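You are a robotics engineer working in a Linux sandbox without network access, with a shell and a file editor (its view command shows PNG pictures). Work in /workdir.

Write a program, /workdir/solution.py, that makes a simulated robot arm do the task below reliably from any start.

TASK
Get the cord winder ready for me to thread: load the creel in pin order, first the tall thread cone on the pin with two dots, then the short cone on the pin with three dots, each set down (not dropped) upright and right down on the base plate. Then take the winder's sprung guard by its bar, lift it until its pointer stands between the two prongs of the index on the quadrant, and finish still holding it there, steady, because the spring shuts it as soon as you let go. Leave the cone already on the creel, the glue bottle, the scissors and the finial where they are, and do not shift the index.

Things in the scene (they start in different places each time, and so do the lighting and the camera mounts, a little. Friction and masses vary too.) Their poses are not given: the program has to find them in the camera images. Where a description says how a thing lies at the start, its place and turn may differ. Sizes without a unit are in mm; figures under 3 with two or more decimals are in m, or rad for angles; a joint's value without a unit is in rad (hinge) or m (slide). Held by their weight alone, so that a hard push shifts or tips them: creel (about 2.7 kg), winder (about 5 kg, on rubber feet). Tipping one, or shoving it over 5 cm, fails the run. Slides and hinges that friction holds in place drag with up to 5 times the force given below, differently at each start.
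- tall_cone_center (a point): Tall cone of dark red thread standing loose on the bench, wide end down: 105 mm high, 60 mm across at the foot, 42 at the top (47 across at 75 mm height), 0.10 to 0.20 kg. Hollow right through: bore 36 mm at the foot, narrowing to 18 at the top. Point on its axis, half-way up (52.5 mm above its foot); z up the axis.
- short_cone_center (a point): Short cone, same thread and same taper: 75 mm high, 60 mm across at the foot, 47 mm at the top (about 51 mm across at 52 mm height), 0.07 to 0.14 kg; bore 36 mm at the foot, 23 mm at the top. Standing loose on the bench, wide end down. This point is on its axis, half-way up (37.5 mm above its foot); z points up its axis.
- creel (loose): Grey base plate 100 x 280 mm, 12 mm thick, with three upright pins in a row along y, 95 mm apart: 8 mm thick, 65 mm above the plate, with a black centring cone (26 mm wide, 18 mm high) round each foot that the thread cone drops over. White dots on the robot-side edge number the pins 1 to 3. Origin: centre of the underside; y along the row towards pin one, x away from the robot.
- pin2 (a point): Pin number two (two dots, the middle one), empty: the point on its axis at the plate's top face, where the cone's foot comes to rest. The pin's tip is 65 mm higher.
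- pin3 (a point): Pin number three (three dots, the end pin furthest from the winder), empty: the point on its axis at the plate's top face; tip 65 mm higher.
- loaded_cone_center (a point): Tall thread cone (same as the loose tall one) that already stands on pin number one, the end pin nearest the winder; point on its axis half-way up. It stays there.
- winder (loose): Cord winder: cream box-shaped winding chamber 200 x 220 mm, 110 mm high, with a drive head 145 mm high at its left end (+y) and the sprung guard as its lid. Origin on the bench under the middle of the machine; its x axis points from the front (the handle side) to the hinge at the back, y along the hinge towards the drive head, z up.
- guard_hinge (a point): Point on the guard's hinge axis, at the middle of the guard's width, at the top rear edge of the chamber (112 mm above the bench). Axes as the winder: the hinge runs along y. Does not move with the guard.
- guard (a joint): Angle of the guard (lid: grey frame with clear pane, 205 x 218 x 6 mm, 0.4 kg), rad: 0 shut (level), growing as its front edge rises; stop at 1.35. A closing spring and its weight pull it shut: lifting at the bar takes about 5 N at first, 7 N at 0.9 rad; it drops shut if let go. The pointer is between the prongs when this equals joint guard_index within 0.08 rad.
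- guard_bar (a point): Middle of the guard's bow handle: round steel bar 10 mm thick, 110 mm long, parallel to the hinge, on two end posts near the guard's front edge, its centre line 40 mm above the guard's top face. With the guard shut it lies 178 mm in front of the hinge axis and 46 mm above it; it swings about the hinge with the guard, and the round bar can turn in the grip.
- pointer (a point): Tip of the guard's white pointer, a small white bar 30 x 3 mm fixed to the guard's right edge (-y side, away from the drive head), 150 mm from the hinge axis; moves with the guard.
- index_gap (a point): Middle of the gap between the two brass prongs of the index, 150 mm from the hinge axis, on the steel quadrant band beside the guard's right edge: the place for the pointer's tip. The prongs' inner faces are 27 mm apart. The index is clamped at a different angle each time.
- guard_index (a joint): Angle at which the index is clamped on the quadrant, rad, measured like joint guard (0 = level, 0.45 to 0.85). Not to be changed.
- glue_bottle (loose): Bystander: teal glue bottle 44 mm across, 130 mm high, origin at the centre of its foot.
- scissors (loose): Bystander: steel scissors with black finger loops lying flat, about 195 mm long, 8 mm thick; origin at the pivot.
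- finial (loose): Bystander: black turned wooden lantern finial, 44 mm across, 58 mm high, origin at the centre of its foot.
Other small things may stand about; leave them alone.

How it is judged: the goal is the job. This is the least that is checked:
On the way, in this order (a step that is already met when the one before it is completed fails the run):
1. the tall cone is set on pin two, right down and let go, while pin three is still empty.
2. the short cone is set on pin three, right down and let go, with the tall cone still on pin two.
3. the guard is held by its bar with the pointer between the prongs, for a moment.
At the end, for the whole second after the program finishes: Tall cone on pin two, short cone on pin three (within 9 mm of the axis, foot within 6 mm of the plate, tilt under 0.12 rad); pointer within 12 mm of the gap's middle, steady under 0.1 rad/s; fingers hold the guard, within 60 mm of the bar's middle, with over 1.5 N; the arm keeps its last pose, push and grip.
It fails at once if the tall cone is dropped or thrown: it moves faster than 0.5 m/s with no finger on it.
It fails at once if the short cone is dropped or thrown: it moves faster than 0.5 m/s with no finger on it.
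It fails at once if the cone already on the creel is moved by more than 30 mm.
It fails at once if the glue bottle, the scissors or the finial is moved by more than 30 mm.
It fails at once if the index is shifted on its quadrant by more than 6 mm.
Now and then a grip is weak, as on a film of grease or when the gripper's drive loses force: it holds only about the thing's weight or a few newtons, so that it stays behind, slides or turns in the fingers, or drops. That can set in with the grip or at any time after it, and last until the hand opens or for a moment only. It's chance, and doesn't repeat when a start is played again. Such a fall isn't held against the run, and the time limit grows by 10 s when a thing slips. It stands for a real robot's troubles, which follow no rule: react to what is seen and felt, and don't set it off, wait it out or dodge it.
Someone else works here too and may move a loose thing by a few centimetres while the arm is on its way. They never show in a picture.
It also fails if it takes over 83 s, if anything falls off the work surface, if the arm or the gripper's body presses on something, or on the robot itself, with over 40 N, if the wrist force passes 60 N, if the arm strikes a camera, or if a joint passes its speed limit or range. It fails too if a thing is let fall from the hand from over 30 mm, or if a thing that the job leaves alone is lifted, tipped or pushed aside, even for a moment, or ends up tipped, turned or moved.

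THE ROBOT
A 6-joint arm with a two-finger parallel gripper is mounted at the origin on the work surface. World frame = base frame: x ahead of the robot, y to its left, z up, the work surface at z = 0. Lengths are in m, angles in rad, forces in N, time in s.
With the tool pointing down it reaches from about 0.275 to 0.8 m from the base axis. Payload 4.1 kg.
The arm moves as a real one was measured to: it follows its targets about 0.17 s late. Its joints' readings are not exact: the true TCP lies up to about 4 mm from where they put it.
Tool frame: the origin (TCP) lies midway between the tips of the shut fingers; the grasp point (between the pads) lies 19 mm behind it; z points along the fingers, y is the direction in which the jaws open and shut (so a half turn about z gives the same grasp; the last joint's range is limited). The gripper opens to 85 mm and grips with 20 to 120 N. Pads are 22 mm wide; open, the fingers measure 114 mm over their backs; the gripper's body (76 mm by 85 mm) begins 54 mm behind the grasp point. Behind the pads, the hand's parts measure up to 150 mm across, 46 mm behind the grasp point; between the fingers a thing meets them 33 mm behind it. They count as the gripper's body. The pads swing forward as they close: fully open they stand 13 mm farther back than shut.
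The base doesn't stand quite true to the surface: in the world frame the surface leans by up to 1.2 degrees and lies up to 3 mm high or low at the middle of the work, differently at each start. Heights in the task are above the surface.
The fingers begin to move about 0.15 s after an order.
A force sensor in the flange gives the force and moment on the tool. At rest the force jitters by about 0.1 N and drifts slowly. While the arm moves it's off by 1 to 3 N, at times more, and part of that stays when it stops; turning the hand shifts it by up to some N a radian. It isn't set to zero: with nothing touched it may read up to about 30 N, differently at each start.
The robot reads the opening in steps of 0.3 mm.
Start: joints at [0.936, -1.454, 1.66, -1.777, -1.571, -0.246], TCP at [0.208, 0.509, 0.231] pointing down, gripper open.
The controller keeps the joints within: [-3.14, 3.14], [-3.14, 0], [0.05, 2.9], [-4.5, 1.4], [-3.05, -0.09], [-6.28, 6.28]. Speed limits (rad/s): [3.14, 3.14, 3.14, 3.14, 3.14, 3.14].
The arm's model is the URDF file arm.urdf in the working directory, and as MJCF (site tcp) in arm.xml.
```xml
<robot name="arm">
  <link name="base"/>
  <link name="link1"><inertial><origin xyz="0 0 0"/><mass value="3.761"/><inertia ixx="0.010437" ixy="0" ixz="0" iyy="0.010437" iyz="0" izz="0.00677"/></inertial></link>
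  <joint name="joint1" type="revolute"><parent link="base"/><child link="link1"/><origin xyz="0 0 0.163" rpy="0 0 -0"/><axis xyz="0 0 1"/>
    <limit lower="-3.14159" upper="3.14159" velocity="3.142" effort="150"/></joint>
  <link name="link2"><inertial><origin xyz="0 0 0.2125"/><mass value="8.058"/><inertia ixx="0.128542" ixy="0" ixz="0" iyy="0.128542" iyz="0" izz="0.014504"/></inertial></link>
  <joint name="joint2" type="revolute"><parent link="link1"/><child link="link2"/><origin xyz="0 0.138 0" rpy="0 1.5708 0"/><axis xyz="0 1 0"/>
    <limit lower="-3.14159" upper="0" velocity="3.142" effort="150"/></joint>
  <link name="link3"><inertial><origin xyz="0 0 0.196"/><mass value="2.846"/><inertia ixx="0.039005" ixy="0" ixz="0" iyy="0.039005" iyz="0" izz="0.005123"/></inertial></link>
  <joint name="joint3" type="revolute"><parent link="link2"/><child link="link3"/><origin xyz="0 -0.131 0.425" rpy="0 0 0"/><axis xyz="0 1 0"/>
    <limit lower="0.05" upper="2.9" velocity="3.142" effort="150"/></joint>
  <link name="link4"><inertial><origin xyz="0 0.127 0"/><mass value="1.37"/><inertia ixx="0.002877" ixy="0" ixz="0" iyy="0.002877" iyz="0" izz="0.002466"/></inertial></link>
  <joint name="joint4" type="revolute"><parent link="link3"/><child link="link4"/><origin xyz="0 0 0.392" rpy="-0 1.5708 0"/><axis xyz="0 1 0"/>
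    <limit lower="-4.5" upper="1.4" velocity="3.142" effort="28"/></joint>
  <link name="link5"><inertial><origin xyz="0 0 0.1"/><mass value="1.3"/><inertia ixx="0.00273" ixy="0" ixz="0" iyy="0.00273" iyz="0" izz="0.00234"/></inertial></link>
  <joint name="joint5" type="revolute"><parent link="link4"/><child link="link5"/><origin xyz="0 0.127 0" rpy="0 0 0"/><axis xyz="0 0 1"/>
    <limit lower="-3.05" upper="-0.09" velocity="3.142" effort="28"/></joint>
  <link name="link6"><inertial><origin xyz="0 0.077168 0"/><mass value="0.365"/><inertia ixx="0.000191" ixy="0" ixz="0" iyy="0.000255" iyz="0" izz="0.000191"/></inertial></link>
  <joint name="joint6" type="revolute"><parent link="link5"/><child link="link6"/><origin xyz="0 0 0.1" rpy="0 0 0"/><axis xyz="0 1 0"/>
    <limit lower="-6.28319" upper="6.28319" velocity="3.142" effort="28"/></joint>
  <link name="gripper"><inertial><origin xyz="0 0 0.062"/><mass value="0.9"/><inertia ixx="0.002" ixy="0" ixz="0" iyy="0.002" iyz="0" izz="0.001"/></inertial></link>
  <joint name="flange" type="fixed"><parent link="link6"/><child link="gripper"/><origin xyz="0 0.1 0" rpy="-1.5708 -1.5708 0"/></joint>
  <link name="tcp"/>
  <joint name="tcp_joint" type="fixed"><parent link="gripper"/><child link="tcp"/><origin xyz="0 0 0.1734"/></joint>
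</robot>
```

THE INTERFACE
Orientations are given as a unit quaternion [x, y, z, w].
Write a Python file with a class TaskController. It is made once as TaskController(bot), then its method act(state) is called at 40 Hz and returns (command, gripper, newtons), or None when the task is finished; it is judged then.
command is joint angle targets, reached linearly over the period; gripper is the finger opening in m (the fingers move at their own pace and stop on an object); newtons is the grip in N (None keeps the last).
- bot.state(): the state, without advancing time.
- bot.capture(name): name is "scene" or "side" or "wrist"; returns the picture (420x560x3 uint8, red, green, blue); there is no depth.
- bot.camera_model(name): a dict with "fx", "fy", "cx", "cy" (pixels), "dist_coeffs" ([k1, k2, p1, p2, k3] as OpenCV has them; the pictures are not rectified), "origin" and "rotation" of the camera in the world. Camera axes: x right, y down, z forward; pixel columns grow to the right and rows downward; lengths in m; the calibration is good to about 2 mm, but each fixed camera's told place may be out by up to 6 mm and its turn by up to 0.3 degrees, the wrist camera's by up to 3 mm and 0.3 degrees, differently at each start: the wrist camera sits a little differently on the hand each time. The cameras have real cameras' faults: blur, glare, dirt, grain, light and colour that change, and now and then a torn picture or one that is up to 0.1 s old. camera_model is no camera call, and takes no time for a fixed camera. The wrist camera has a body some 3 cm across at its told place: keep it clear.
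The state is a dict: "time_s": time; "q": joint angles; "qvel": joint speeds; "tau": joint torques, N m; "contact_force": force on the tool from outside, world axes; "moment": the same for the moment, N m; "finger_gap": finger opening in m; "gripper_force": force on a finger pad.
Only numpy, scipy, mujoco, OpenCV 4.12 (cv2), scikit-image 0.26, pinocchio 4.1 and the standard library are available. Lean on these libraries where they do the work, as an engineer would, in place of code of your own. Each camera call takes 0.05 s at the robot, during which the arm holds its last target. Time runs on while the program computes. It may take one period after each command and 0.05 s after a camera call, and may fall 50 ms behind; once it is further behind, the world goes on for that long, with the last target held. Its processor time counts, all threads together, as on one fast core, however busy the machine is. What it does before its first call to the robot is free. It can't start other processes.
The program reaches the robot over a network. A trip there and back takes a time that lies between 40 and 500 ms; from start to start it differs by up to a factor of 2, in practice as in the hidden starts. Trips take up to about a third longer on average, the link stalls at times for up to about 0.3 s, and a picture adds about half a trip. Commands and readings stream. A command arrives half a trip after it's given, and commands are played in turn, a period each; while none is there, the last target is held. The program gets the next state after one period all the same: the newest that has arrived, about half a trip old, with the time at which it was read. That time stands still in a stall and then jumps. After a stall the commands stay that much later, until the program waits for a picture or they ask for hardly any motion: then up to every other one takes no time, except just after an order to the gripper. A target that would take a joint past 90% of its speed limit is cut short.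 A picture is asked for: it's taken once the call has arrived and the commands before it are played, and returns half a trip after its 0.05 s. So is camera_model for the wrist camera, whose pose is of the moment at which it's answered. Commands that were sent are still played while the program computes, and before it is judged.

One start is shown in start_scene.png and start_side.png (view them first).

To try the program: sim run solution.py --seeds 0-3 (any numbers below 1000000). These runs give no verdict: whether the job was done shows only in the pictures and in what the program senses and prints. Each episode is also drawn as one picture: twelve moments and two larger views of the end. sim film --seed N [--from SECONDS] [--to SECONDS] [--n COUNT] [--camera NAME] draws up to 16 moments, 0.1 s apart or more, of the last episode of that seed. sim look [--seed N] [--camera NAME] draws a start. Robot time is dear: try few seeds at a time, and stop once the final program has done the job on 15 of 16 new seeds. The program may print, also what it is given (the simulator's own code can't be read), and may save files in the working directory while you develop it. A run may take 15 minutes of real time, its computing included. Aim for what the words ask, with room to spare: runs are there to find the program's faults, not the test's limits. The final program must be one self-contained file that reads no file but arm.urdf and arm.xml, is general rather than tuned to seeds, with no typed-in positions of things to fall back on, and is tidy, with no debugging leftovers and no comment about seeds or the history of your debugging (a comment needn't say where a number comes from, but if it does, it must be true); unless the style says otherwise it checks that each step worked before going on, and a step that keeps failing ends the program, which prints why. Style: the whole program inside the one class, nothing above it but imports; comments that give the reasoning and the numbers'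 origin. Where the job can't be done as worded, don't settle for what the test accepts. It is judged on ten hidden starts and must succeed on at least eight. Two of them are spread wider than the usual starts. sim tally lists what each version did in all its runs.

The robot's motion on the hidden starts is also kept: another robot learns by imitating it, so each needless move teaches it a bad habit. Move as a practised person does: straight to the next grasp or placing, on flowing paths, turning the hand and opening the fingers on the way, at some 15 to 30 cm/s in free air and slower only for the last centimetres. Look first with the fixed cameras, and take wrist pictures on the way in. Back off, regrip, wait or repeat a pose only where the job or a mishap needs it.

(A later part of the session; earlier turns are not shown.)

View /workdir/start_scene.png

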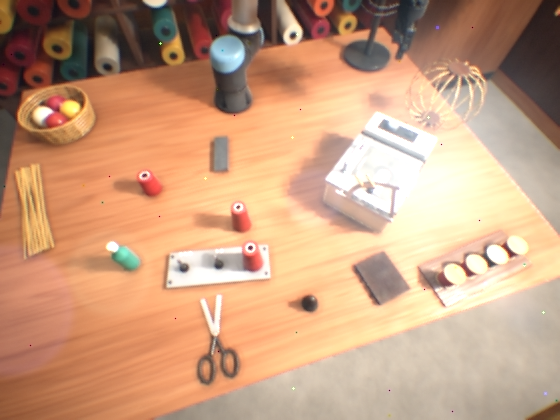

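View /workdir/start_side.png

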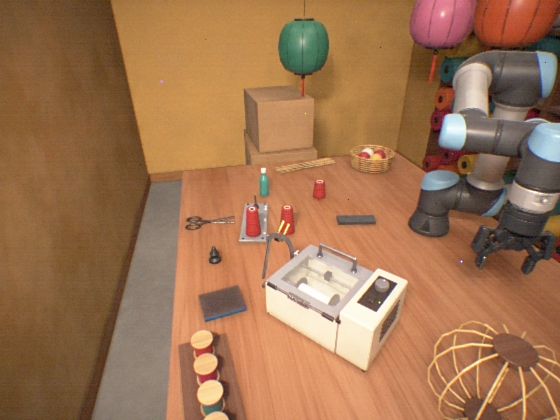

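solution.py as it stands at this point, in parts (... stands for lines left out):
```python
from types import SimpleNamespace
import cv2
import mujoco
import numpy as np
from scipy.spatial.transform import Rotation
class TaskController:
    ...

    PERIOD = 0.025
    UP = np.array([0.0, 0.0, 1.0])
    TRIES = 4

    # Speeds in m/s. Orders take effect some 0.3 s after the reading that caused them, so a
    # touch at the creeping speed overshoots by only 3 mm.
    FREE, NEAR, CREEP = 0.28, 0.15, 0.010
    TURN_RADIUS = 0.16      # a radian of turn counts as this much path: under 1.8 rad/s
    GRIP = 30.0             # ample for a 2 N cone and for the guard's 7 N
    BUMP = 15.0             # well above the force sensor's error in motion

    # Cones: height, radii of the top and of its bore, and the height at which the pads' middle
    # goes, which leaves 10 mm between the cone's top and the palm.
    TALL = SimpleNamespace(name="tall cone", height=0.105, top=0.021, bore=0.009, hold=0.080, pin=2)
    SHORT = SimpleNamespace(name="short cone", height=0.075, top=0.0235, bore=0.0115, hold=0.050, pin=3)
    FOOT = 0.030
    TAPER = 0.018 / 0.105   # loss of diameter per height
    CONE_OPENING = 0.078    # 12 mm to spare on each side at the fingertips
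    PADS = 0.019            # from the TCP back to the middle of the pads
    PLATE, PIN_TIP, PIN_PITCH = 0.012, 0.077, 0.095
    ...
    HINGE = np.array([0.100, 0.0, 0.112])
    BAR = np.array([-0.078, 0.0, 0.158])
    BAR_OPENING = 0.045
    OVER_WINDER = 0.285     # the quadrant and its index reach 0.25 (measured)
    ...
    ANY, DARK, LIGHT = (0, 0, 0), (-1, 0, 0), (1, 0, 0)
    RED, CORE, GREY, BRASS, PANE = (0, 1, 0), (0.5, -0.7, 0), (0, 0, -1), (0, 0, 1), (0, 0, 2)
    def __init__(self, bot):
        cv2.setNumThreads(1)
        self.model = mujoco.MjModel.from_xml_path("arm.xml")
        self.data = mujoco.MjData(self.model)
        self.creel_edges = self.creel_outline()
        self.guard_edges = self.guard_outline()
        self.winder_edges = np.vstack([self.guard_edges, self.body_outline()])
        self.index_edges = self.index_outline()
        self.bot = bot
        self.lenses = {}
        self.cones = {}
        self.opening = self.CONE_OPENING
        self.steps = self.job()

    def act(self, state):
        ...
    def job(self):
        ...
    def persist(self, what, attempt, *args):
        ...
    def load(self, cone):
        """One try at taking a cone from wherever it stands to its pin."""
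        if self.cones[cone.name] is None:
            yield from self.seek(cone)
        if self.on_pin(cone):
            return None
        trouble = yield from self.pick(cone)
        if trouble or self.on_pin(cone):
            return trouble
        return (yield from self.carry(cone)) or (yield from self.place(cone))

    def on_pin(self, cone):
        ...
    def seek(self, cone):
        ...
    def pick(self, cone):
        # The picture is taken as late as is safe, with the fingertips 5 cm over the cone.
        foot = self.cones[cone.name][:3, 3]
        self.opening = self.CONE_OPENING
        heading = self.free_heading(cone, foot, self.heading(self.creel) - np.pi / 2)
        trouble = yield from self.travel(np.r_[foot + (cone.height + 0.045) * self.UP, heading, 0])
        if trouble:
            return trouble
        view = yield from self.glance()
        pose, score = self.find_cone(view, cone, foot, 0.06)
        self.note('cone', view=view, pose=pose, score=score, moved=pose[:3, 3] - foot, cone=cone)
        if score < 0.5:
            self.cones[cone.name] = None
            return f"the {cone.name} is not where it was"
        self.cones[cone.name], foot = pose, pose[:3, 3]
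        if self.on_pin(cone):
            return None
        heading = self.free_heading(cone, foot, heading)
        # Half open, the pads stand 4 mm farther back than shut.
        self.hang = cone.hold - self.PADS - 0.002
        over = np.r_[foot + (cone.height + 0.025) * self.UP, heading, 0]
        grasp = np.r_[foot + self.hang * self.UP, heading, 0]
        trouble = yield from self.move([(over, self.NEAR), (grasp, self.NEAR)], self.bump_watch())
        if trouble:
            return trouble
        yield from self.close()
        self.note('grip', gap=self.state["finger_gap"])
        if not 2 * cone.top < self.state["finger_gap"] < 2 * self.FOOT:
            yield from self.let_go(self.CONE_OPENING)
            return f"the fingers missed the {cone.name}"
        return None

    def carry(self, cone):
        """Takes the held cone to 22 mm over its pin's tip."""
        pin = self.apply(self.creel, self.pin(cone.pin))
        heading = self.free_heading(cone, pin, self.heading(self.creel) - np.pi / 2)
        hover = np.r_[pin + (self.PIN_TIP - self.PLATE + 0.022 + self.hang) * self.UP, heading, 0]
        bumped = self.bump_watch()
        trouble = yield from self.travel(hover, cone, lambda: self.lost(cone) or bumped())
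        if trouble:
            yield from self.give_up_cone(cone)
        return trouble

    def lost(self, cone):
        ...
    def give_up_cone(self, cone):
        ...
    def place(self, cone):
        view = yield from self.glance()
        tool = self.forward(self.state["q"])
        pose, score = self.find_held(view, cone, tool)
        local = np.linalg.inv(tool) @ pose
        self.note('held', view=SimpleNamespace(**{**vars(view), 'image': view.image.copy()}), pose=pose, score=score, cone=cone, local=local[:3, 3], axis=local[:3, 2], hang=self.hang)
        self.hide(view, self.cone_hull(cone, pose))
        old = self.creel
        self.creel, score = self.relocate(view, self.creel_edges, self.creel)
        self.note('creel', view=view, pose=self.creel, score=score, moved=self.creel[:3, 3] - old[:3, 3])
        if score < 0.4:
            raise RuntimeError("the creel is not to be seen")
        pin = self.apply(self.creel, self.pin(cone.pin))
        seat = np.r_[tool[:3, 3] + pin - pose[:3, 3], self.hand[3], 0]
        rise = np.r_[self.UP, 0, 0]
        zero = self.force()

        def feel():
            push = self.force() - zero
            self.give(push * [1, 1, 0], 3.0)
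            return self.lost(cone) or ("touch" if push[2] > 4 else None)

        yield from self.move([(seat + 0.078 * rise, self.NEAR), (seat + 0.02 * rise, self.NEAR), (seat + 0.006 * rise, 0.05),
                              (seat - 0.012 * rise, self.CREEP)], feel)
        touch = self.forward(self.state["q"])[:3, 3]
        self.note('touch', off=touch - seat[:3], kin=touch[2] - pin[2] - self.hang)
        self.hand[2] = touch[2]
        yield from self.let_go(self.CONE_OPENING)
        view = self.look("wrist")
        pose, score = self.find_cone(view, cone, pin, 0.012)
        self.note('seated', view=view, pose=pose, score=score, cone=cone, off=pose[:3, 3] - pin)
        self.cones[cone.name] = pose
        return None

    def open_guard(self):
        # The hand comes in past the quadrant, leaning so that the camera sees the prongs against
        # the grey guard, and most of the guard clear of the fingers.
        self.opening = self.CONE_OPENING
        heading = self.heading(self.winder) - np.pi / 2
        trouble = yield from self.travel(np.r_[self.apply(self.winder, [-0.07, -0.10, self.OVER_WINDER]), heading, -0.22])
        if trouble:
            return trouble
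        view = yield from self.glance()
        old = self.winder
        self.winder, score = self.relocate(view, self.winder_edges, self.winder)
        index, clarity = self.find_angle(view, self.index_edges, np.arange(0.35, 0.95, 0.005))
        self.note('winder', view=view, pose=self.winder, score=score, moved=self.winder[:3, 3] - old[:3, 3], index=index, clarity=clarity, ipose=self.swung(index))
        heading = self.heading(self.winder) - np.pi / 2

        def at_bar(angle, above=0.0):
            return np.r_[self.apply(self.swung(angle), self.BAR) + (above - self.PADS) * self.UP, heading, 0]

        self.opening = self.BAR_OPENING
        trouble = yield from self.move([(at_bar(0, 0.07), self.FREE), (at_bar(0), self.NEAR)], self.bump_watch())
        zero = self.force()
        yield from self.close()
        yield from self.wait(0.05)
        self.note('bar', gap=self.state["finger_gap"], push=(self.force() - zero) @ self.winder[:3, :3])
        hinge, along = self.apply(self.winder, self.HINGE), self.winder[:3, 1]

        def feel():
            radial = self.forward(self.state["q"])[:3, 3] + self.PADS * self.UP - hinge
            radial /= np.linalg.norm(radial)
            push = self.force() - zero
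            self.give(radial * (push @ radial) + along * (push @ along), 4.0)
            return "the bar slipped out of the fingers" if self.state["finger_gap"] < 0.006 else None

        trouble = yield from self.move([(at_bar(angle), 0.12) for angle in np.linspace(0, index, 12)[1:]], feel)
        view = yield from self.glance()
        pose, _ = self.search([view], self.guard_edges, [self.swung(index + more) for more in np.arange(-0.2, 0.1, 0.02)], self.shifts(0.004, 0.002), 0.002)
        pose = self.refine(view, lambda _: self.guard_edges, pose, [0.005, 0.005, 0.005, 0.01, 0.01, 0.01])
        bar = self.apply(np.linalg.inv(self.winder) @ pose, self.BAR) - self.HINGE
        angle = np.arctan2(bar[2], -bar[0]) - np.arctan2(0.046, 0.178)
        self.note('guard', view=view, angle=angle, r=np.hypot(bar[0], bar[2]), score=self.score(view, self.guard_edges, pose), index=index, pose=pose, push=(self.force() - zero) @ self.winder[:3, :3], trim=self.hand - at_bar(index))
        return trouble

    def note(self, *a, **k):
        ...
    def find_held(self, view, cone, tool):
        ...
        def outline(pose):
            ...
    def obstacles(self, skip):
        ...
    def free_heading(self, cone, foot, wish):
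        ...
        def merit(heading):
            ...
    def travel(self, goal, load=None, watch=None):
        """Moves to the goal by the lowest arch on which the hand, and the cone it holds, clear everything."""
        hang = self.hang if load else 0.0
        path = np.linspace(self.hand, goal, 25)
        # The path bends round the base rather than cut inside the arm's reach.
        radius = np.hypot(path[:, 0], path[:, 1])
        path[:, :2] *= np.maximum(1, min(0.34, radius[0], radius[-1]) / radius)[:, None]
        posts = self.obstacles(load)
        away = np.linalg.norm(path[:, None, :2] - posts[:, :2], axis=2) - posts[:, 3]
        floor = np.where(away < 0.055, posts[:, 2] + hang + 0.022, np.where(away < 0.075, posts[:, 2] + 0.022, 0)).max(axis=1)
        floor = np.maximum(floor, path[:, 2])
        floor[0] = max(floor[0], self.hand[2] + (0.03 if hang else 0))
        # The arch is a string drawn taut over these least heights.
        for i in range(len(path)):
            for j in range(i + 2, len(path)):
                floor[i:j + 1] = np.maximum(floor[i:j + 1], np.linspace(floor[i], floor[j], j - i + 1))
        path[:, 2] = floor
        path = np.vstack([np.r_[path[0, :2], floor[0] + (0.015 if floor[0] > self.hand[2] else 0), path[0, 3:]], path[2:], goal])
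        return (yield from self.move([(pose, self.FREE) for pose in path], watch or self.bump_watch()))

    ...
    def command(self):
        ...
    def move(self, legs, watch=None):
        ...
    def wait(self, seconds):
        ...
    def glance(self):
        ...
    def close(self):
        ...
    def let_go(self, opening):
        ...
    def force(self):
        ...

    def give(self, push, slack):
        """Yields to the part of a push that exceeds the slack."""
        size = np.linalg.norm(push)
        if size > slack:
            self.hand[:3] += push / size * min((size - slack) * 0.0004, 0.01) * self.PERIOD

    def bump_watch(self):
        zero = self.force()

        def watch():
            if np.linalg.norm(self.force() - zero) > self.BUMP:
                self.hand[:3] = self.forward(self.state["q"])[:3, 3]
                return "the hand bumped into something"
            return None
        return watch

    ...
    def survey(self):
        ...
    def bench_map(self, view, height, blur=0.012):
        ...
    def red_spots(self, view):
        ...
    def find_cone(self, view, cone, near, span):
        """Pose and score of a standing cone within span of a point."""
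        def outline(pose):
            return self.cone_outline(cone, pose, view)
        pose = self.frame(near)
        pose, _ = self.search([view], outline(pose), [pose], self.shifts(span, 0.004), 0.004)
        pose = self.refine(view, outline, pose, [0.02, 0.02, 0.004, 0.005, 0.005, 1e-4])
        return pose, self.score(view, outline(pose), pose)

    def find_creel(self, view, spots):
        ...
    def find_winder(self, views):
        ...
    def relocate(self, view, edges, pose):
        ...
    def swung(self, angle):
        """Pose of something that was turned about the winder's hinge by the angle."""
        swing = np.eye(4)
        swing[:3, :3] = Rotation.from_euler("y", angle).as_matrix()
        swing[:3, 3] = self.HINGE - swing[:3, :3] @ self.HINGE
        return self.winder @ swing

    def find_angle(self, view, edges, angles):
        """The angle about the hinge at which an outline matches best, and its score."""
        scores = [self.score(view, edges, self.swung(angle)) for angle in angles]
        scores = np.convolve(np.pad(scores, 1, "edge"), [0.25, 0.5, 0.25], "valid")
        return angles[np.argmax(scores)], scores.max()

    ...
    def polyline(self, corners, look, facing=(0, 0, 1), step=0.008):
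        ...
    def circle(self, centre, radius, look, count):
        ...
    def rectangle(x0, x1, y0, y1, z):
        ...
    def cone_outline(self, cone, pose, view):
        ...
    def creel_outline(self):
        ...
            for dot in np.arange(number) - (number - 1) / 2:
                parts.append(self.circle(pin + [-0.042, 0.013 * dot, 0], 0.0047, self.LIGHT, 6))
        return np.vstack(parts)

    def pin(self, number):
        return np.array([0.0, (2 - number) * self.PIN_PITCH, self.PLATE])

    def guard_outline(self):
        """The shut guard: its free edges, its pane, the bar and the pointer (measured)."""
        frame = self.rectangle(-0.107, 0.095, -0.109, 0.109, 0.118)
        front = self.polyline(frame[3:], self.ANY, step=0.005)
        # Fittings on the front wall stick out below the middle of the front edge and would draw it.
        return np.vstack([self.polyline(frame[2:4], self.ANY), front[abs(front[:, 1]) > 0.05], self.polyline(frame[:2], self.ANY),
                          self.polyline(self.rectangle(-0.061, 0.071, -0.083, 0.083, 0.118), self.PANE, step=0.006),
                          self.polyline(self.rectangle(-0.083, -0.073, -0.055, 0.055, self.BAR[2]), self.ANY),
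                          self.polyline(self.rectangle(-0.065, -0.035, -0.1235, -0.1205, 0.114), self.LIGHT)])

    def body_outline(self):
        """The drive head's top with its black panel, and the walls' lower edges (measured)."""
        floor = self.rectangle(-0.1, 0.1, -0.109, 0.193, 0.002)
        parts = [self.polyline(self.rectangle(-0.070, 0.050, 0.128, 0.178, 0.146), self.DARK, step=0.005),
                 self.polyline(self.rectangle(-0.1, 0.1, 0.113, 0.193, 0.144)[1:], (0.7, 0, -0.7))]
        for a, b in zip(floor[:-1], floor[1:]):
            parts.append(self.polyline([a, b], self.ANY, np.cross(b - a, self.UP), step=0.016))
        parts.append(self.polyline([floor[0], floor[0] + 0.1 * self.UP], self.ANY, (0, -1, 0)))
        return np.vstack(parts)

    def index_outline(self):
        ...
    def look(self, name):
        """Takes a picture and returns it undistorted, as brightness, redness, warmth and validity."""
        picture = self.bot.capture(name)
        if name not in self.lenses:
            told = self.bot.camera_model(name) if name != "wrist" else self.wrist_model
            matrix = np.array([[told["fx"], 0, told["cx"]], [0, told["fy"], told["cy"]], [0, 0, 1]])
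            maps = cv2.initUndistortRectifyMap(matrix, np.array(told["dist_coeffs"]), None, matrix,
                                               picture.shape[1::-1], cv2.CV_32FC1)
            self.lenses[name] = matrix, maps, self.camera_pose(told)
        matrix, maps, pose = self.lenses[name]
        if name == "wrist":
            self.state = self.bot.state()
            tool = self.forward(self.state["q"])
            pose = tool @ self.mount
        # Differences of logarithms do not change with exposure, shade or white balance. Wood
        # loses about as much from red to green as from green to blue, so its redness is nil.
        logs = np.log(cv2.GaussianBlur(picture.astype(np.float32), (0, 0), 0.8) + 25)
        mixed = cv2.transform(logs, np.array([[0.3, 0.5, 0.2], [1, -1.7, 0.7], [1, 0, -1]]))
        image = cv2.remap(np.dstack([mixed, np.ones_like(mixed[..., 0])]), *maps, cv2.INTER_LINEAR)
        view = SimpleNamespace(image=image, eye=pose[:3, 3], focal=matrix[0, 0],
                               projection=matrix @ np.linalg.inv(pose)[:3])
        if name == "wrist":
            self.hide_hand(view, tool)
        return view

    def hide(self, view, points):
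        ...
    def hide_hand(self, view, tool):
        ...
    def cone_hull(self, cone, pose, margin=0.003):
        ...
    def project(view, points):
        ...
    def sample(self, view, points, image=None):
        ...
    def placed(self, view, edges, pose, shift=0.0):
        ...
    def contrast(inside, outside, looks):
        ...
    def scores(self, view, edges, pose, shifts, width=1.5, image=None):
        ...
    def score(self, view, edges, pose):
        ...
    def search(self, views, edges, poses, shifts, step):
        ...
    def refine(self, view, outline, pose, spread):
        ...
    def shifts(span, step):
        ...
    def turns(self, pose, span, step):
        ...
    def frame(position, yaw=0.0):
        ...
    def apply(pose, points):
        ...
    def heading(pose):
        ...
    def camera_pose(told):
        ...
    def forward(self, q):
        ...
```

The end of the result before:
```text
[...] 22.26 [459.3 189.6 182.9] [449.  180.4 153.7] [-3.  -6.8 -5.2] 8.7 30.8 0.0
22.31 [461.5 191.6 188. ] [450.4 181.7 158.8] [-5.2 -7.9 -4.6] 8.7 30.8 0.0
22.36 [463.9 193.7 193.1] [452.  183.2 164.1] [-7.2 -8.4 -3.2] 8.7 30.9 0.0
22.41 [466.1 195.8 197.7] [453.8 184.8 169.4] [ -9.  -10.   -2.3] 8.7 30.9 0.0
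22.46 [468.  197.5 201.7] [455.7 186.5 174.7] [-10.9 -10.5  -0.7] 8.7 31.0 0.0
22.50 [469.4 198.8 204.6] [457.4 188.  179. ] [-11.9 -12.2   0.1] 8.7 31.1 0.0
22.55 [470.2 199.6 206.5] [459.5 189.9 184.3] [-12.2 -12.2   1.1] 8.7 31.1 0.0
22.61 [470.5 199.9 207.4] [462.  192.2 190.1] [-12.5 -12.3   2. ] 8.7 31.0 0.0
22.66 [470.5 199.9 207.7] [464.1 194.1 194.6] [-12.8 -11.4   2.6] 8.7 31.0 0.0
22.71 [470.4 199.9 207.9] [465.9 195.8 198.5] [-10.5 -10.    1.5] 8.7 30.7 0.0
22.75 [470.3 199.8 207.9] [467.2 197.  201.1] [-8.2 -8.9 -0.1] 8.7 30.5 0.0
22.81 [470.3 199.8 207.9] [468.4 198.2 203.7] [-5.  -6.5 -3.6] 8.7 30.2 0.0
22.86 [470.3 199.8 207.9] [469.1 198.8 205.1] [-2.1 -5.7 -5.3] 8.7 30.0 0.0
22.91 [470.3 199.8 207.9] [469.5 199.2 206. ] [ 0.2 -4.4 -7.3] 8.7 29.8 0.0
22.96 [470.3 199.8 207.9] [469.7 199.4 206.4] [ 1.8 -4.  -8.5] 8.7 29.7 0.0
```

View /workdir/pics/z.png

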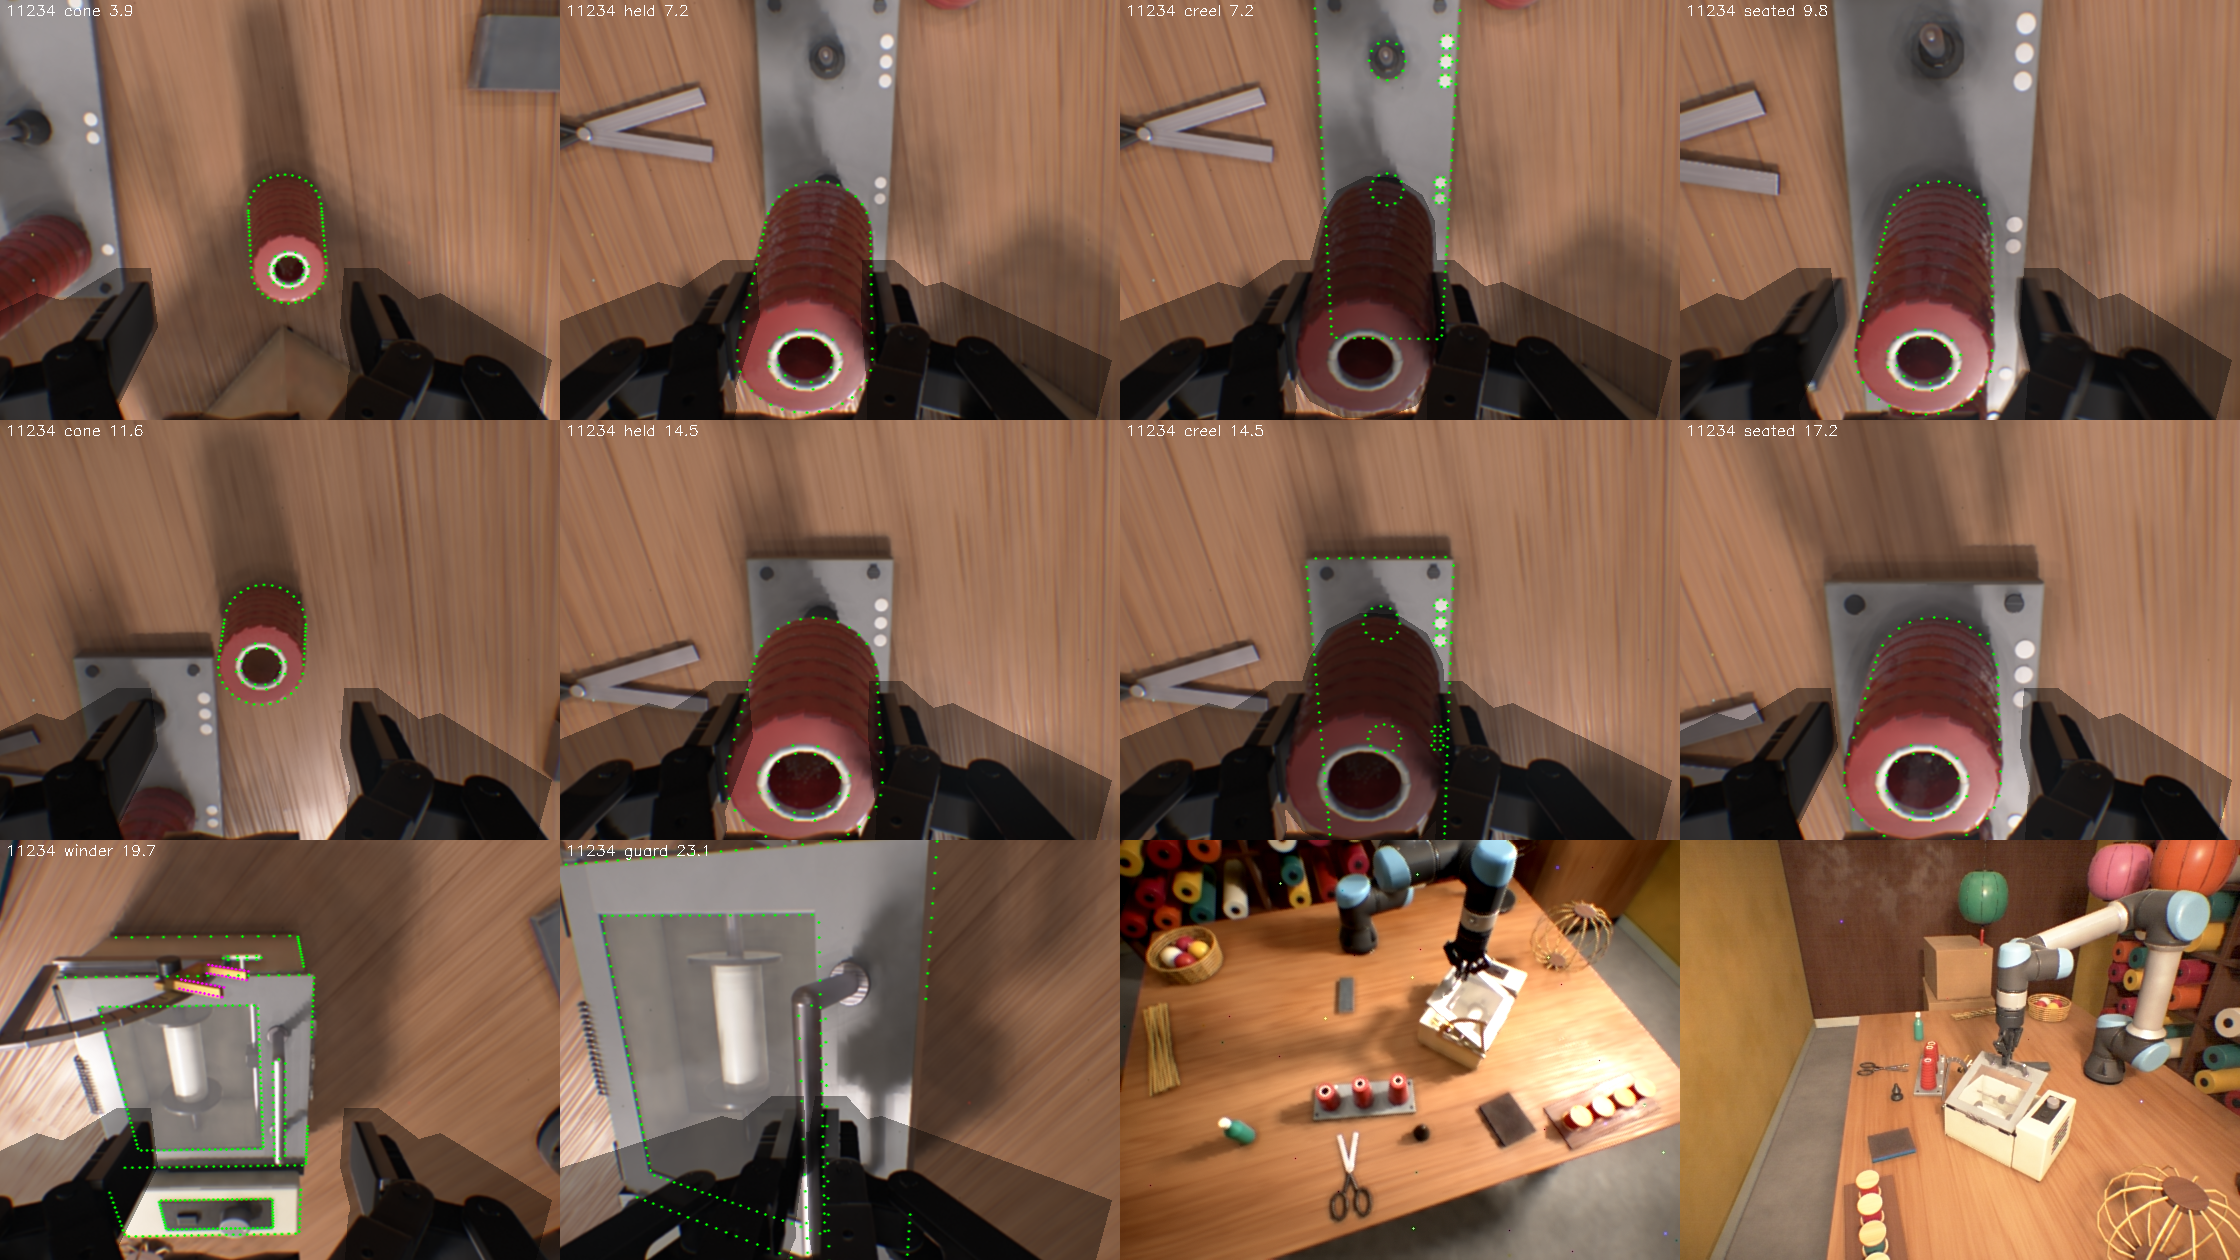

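```bash
cd /workdir; cat > dev/ed.py <<'E'
class Ed:
    def __enter__(e): e.s=open('/workdir/solution.py').read();return e
    def rep(e,a,b):
        assert a in e.s,a
        e.s=e.s.replace(a,b)
    def between(e,a,b,new):
        i=e.s.index(a);j=e.s.index(b,i);e.s=e.s[:i]+new+e.s[j:]
    def __exit__(e,t,*a):
        if t is None:open('/workdir/solution.py','w').write(e.s)
E
cat > dev/e1.py <<'E'
from ed import Ed
with Ed() as e:
    e.between('    def guard_outline(self):','    def body_outline','''    def guard_outline(self, shut):
        """The guard at angle zero: its free edges and its pane (measured), and what else shows well."""
        frame = self.rectangle(-0.107, 0.095, -0.109, 0.109, 0.118)
        pane = self.rectangle(-0.061, 0.071, -0.083, 0.083, 0.118)
        front = self.polyline(frame[3:], self.ANY, step=0.005)
        parts = [self.polyline(frame[2:4], self.ANY), self.polyline(frame[:2], self.ANY),
                 self.polyline(pane, self.PANE, step=0.009), self.polyline(pane, self.ANY, step=0.011)]
        if not shut:
            return np.vstack(parts + [front])
        # Fittings on the front wall stick out below the middle of the front edge and would draw it.
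        bar = self.rectangle(-0.083, -0.073, -0.055, 0.055, self.BAR[2])
        pointer = self.rectangle(-0.065, -0.035, -0.1235, -0.1205, 0.114)
        return np.vstack(parts + [front[abs(front[:, 1]) > 0.05], self.polyline(bar, self.ANY), self.polyline(pointer, self.LIGHT)])

''')
    e.rep("self.guard_edges = self.guard_outline()","self.guard_edges = self.guard_outline(shut=False)")
    e.rep("np.vstack([self.guard_edges, self.body_outline()])","np.vstack([self.guard_outline(shut=True), self.body_outline()])")
    e.between('    def find_angle(','    # -----','''    def find_angle(self, view, edges, angles, play):
        """The angle about the hinge at which an outline matches best, and its score.

        play is how far the winder may lie, in this view, from where it was found.
        """
        shifts = self.shifts(play, 0.001) @ self.winder[:3, :3].T
        scores = [self.scores(view, edges, self.swung(angle), shifts).max() for angle in angles]
        return angles[np.argmax(scores)], max(scores)

''')
    e.rep("np.arange(0.35, 0.95, 0.005))","np.arange(0.35, 0.95, 0.005), 0.0)")
    e.between("        pose, _ = self.search([view], self.guard_edges, [self.swung","        return trouble\n","""        angle, score = self.find_angle(view, self.guard_edges, index + np.arange(-0.15, 0.1, 0.005), 0.004)
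        self.note('guard', view=view, angle=angle, score=score, index=index, pose=self.swung(angle), push=(self.force() - zero) @ self.winder[:3, :3], trim=self.hand - at_bar(index))
""")
    e.rep("(at_bar(angle), 0.12) for angle in np.linspace(0, index, 12)","(at_bar(angle), 0.10) for angle in np.linspace(0, index, 30)")
    e.rep("(push @ along), 4.0)","(push @ along), 5.0)");e.rep("* 0.0004,","* 0.00025,")
    e.rep("0.28, 0.15, 0.010","0.28, 0.15, 0.005")
    e.rep("(seat + 0.02 * rise, self.NEAR), (seat + 0.006 * rise, 0.05)","(seat + 0.015 * rise, self.NEAR), (seat + 0.002 * rise, 0.04)")
    e.rep("        rise = np.r_[self.UP, 0, 0]\n","        seat[2] = pin[2] + self.hang\n        rise = np.r_[self.UP, 0, 0]\n")
    e.rep("        bumped = self.bump_watch()\n","        bumped = self.bump_watch(self.unloaded)\n")
    e.rep("        yield from self.close()\n        self.note('grip'","        self.unloaded = self.force()\n        yield from self.close()\n        self.note('grip'")
    e.rep("""    def bump_watch(self):
        zero = self.force()
""","""    def bump_watch(self, zero=None):
        zero = self.force() if zero is None else zero
""")
    e.rep("BUMP = 15.0","BUMP = 20.0")
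    e.rep("[0.02, 0.02, 0.004, 0.005, 0.005, 1e-4])","[0.02, 0.02, 0.01 if view.near else 0.002, 0.008, 0.008, 1e-4])")
    e.rep("view = SimpleNamespace(image=image,","view = SimpleNamespace(image=image, near=name == \"wrist\",")
    e.rep("posts[:, 2] + hang + 0.022, np.where(away < 0.075, posts[:, 2] + 0.022, 0)","posts[:, 2] + hang + 0.028, np.where(away < 0.075, posts[:, 2] + 0.028, 0)")
E
python dev/e1.py; sim run dev/run.py --seeds 4-9 | grep -v drawn
```

```text
seed 4: ran (25.72 s, 0.74 s of it while the program computed)
  peaks (forces smoothed over 0.04 s; joint_speed as a share of its limit): {'wrist_N': 16.94, 'joint_speed': 0.41}
  printed:
    4.40 cone {'score': 0.7476, 'moved': [16.1, 7.9, -2.2]}
    5.87 grip {'gap': 0.0493}
    7.43 held {'score': 0.6896, 'local': [0.3, 1.3, 57.3], 'axis': [-0.0096, -0.0104, -0.9999], 'hang': 0.059}
    7.43 creel {'score': 0.8279, 'moved': [9.3, 6.0, -4.2]}
    9.31 touch {'off': [-0.0, -0.0, -1.0], 'kin': -0.001}
    9.68 seated {'score': 0.629, 'off': [-0.6, -0.3, 2.2]}
    11.59 cone {'score': 0.7633, 'moved': [18.5, 10.3, -2.3]}
    13.07 grip {'gap': 0.0531}
    14.84 held {'score': 0.7624, 'local': [0.5, 1.3, 26.1], 'axis': [-0.0027, -0.0132, -0.9999], 'hang': 0.029}
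    14.84 creel {'score': 0.8114, 'moved': [0.1, 2.0, -0.1]}
    16.57 touch {'off': [0.0, -0.0, -0.1], 'kin': -0.0001}
    17.11 seated {'score': 0.6643, 'off': [0.3, 0.2, 1.8]}
    20.03 winder {'score': 0.7127, 'moved': [5.3, 1.1, -2.7], 'index': 0.73, 'clarity': 0.53}
    21.93 bar {'gap': 0.0087, 'push': [5.0537, -0.6729, 0.2943]}
    24.02 guard {'angle': 0.74, 'score': 0.6783, 'index': 0.73, 'push': [-9.861, -0.9251, 0.4252], 'trim': [-0.5, -0.6, 0.9, 0.0, 0.0]}
    Both cones are on their pins and the guard is held at the index.
    tag 34646
seed 5: ran (26.36 s, 0.78 s of it while the program computed)
  peaks (forces smoothed over 0.04 s; joint_speed as a share of its limit): {'wrist_N': 49.09, 'joint_speed': 0.35}
  printed:
    5.22 cone {'score': 0.7496, 'moved': [-5.0, 8.1, -15.1]}
    6.78 grip {'gap': 0.0482}
    8.49 held {'score': 0.6367, 'local': [-0.6, 1.8, 63.0], 'axis': [0.0246, 0.0017, -0.9997], 'hang': 0.059}
    8.49 creel {'score': 0.8538, 'moved': [-4.3, 5.0, -11.5]}
    9.87 touch {'off': [0.1, 0.0, 5.3], 'kin': 0.0053}
    10.55 seated {'score': 0.5287, 'off': [1.2, -1.3, 0.6]}
    12.22 cone {'score': 0.7784, 'moved': [2.1, 8.4, -10.7]}
    13.72 grip {'gap': 0.0539}
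    15.69 held {'score': 0.7382, 'local': [-0.1, 2.3, 26.5], 'axis': [0.0138, -0.0156, -0.9998], 'hang': 0.029}
    15.69 creel {'score': 0.7958, 'moved': [0.1, 1.8, -2.5]}
    17.17 touch {'off': [-0.1, 0.0, 1.4], 'kin': 0.0014}
    17.62 seated {'score': 0.6584, 'off': [0.9, -0.2, 2.7]}
    20.57 winder {'score': 0.6906, 'moved': [-0.7, 4.1, -2.7], 'index': 0.67, 'clarity': 0.6893}
    22.50 bar {'gap': 0.0087, 'push': [5.7184, 0.2811, -0.2116]}
    24.57 guard {'angle': 0.645, 'score': 0.7349, 'index': 0.67, 'push': [-9.1303, 0.2073, -0.5231], 'trim': [-1.6, -0.8, 1.4, -0.0, 0.0]}
    Both cones are on their pins and the guard is held at the index.
    tag 54727
seed 6: ran (28.14 s, 0.75 s of it while the program computed)
  peaks (forces smoothed over 0.04 s; joint_speed as a share of its limit): {'wrist_N': 20.11, 'joint_speed': 0.33}
  printed:
    5.21 cone {'score': 0.6951, 'moved': [-1.8, 7.8, -2.2]}
    6.68 grip {'gap': 0.0485}
    9.05 held {'score': 0.6926, 'local': [0.1, 3.1, 55.6], 'axis': [0.0107, -0.0158, -0.9998], 'hang': 0.059}
    9.05 creel {'score': 0.7688, 'moved': [-4.4, 1.9, -2.7]}
    11.22 touch {'off': [0.0, 0.1, -2.1], 'kin': -0.0021}
    11.86 seated {'score': 0.6192, 'off': [0.5, -1.0, 2.1]}
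    14.02 cone {'score': 0.7158, 'moved': [-2.3, 6.8, -2.0]}
    15.67 grip {'gap': 0.0518}
    17.50 held {'score': 0.7386, 'local': [-0.6, 2.2, 28.5], 'axis': [-0.0045, -0.0136, -0.9999], 'hang': 0.029}
    17.50 creel {'score': 0.7419, 'moved': [0.2, 1.8, -1.7]}
    19.15 touch {'off': [0.0, 0.0, 0.3], 'kin': 0.0003}
    19.58 seated {'score': 0.6498, 'off': [-0.0, -0.0, 1.9]}
    22.35 winder {'score': 0.5933, 'moved': [-3.3, -2.4, 4.6], 'index': 0.695, 'clarity': 0.5355}
    24.27 bar {'gap': 0.0087, 'push': [8.3415, -0.7547, -1.3492]}
    26.36 guard {'angle': 0.71, 'score': 0.4555, 'index': 0.695, 'push': [-9.0959, -0.8353, 0.1224], 'trim': [-0.8, -0.7, 1.2, 0.0, -0.0]}
    Both cones are on their pins and the guard is held at the index.
    tag 23054
seed 7: ran (26.19 s, 0.78 s of it while the program computed)
  peaks (forces smoothed over 0.04 s; joint_speed as a share of its limit): {'wrist_N': 18.38, 'joint_speed': 0.27}
  printed:
    4.70 cone {'score': 0.7364, 'moved': [8.6, 3.4, -11.9]}
    6.20 grip {'gap': 0.0493}
    8.35 held {'score': 0.6752, 'local': [-0.1, -0.8, 55.0], 'axis': [0.0185, 0.0127, -0.9997], 'hang': 0.059}
    8.35 creel {'score': 0.7621, 'moved': [4.6, -0.1, -4.1]}
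    10.50 touch {'off': [-0.0, 0.0, -2.5], 'kin': -0.0025}
    10.92 seated {'score': 0.6371, 'off': [-0.6, -0.7, 2.5]}
    12.88 cone {'score': 0.7683, 'moved': [8.7, 0.1, -4.8]}
    14.33 grip {'gap': 0.0523}
    16.22 held {'score': 0.7564, 'local': [-0.0, -0.0, 26.5], 'axis': [0.02, 0.0072, -0.9998], 'hang': 0.029}
    16.22 creel {'score': 0.7925, 'moved': [-0.4, 1.1, -1.5]}
    17.82 touch {'off': [-0.0, -0.0, 0.2], 'kin': 0.0002}
    18.24 seated {'score': 0.6397, 'off': [-0.0, -0.2, 2.2]}
    20.68 winder {'score': 0.6554, 'moved': [5.4, -4.4, 3.5], 'index': 0.525, 'clarity': 0.711}
    22.64 bar {'gap': 0.0087, 'push': [-2.6291, 0.2069, 2.7347]}
    24.43 guard {'angle': 0.565, 'score': 0.6402, 'index': 0.525, 'push': [-7.6219, -1.3805, -3.3421], 'trim': [-0.9, -0.8, 0.8, -0.0, 0.0]}
    Both cones are on their pins and the guard is held at the index.
    tag 36712
seed 8: ran (25.6 s, 0.64 s of it while the program computed)
  peaks (forces smoothed over 0.04 s; joint_speed as a share of its limit): {'wrist_N': 20.81, 'joint_speed': 0.31}; upsets: ['tall_cone was moved 16 mm at 3.3 s']
  printed:
    4.00 cone {'score': 0.7195, 'moved': [6.9, 18.5, -2.9]}
    5.53 grip {'gap': 0.0472}
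    7.19 held {'score': 0.6881, 'local': [0.3, 0.8, 56.7], 'axis': [0.002, -0.0107, -0.9999], 'hang': 0.059}
    7.19 creel {'score': 0.7557, 'moved': [-5.5, 6.6, -4.3]}
    9.09 touch {'off': [-0.0, -0.0, -1.2], 'kin': -0.0012}
    9.51 seated {'score': 0.6486, 'off': [0.2, -0.1, 1.4]}
    11.62 cone {'score': 0.7507, 'moved': [-2.0, 9.2, -3.6]}
    13.05 grip {'gap': 0.0534}
    14.64 held {'score': 0.734, 'local': [-0.0, 0.3, 27.1], 'axis': [0.0013, -0.0111, -0.9999], 'hang': 0.029}
    14.64 creel {'score': 0.7706, 'moved': [0.4, 1.8, -1.0]}
    16.27 touch {'off': [0.0, -0.0, 0.4], 'kin': 0.0004}
    16.79 seated {'score': 0.7284, 'off': [-0.0, -0.2, 3.1]}
    19.52 winder {'score': 0.6972, 'moved': [-11.5, 7.0, -0.5], 'index': 0.81, 'clarity': 0.5738}
    21.62 bar {'gap': 0.0087, 'push': [-4.6185, 0.8758, 1.9516]}
    23.93 guard {'angle': 0.815, 'score': 0.5527, 'index': 0.81, 'push': [-10.3479, -0.6268, 1.167], 'trim': [-1.6, -1.9, 2.1, -0.0, -0.0]}
    Both cones are on their pins and the guard is held at the index.
    tag 61660
seed 9: ran (24.72 s, 0.66 s of it while the program computed)
  peaks (forces smoothed over 0.04 s; joint_speed as a share of its limit): {'wrist_N': 20.09, 'joint_speed': 0.4}; upsets: ['tall_cone was moved 22 mm at 3.3 s']
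  printed:
    3.97 cone {'score': 0.6997, 'moved': [-15.1, -10.4, -2.4]}
    5.49 grip {'gap': 0.0482}
    7.31 held {'score': 0.6374, 'local': [-0.8, 3.6, 58.4], 'axis': [-0.017, -0.0225, -0.9996], 'hang': 0.059}
    7.31 creel {'score': 0.7527, 'moved': [-1.0, -1.1, -5.0]}
    9.22 touch {'off': [-0.0, -0.0, -1.2], 'kin': -0.0012}
    9.66 seated {'score': 0.4659, 'off': [0.4, -0.3, 1.1]}
    11.56 cone {'score': 0.624, 'moved': [3.0, 3.3, -2.6]}
    13.06 grip {'gap': 0.0534}
    14.67 held {'score': 0.6702, 'local': [-0.6, 3.0, 28.8], 'axis': [-0.0152, -0.0207, -0.9997], 'hang': 0.029}
    14.67 creel {'score': 0.6065, 'moved': [0.4, 1.9, -0.9]}
    16.07 touch {'off': [-0.1, 0.0, 1.4], 'kin': 0.0014}
    16.54 seated {'score': 0.4622, 'off': [0.9, 0.1, 2.6]}
    19.16 winder {'score': 0.6323, 'moved': [-2.9, -4.0, -4.3], 'index': 0.565, 'clarity': 0.7861}
    21.06 bar {'gap': 0.0087, 'push': [8.4833, 0.7605, -0.4877]}
    22.97 guard {'angle': 0.55, 'score': 0.6534, 'index': 0.565, 'push': [-9.8476, -0.2579, -0.7735], 'trim': [-0.4, -0.2, 0.5, -0.0, 0.0]}
    Both cones are on their pins and the guard is held at the index.
    tag 69449
6 run
```

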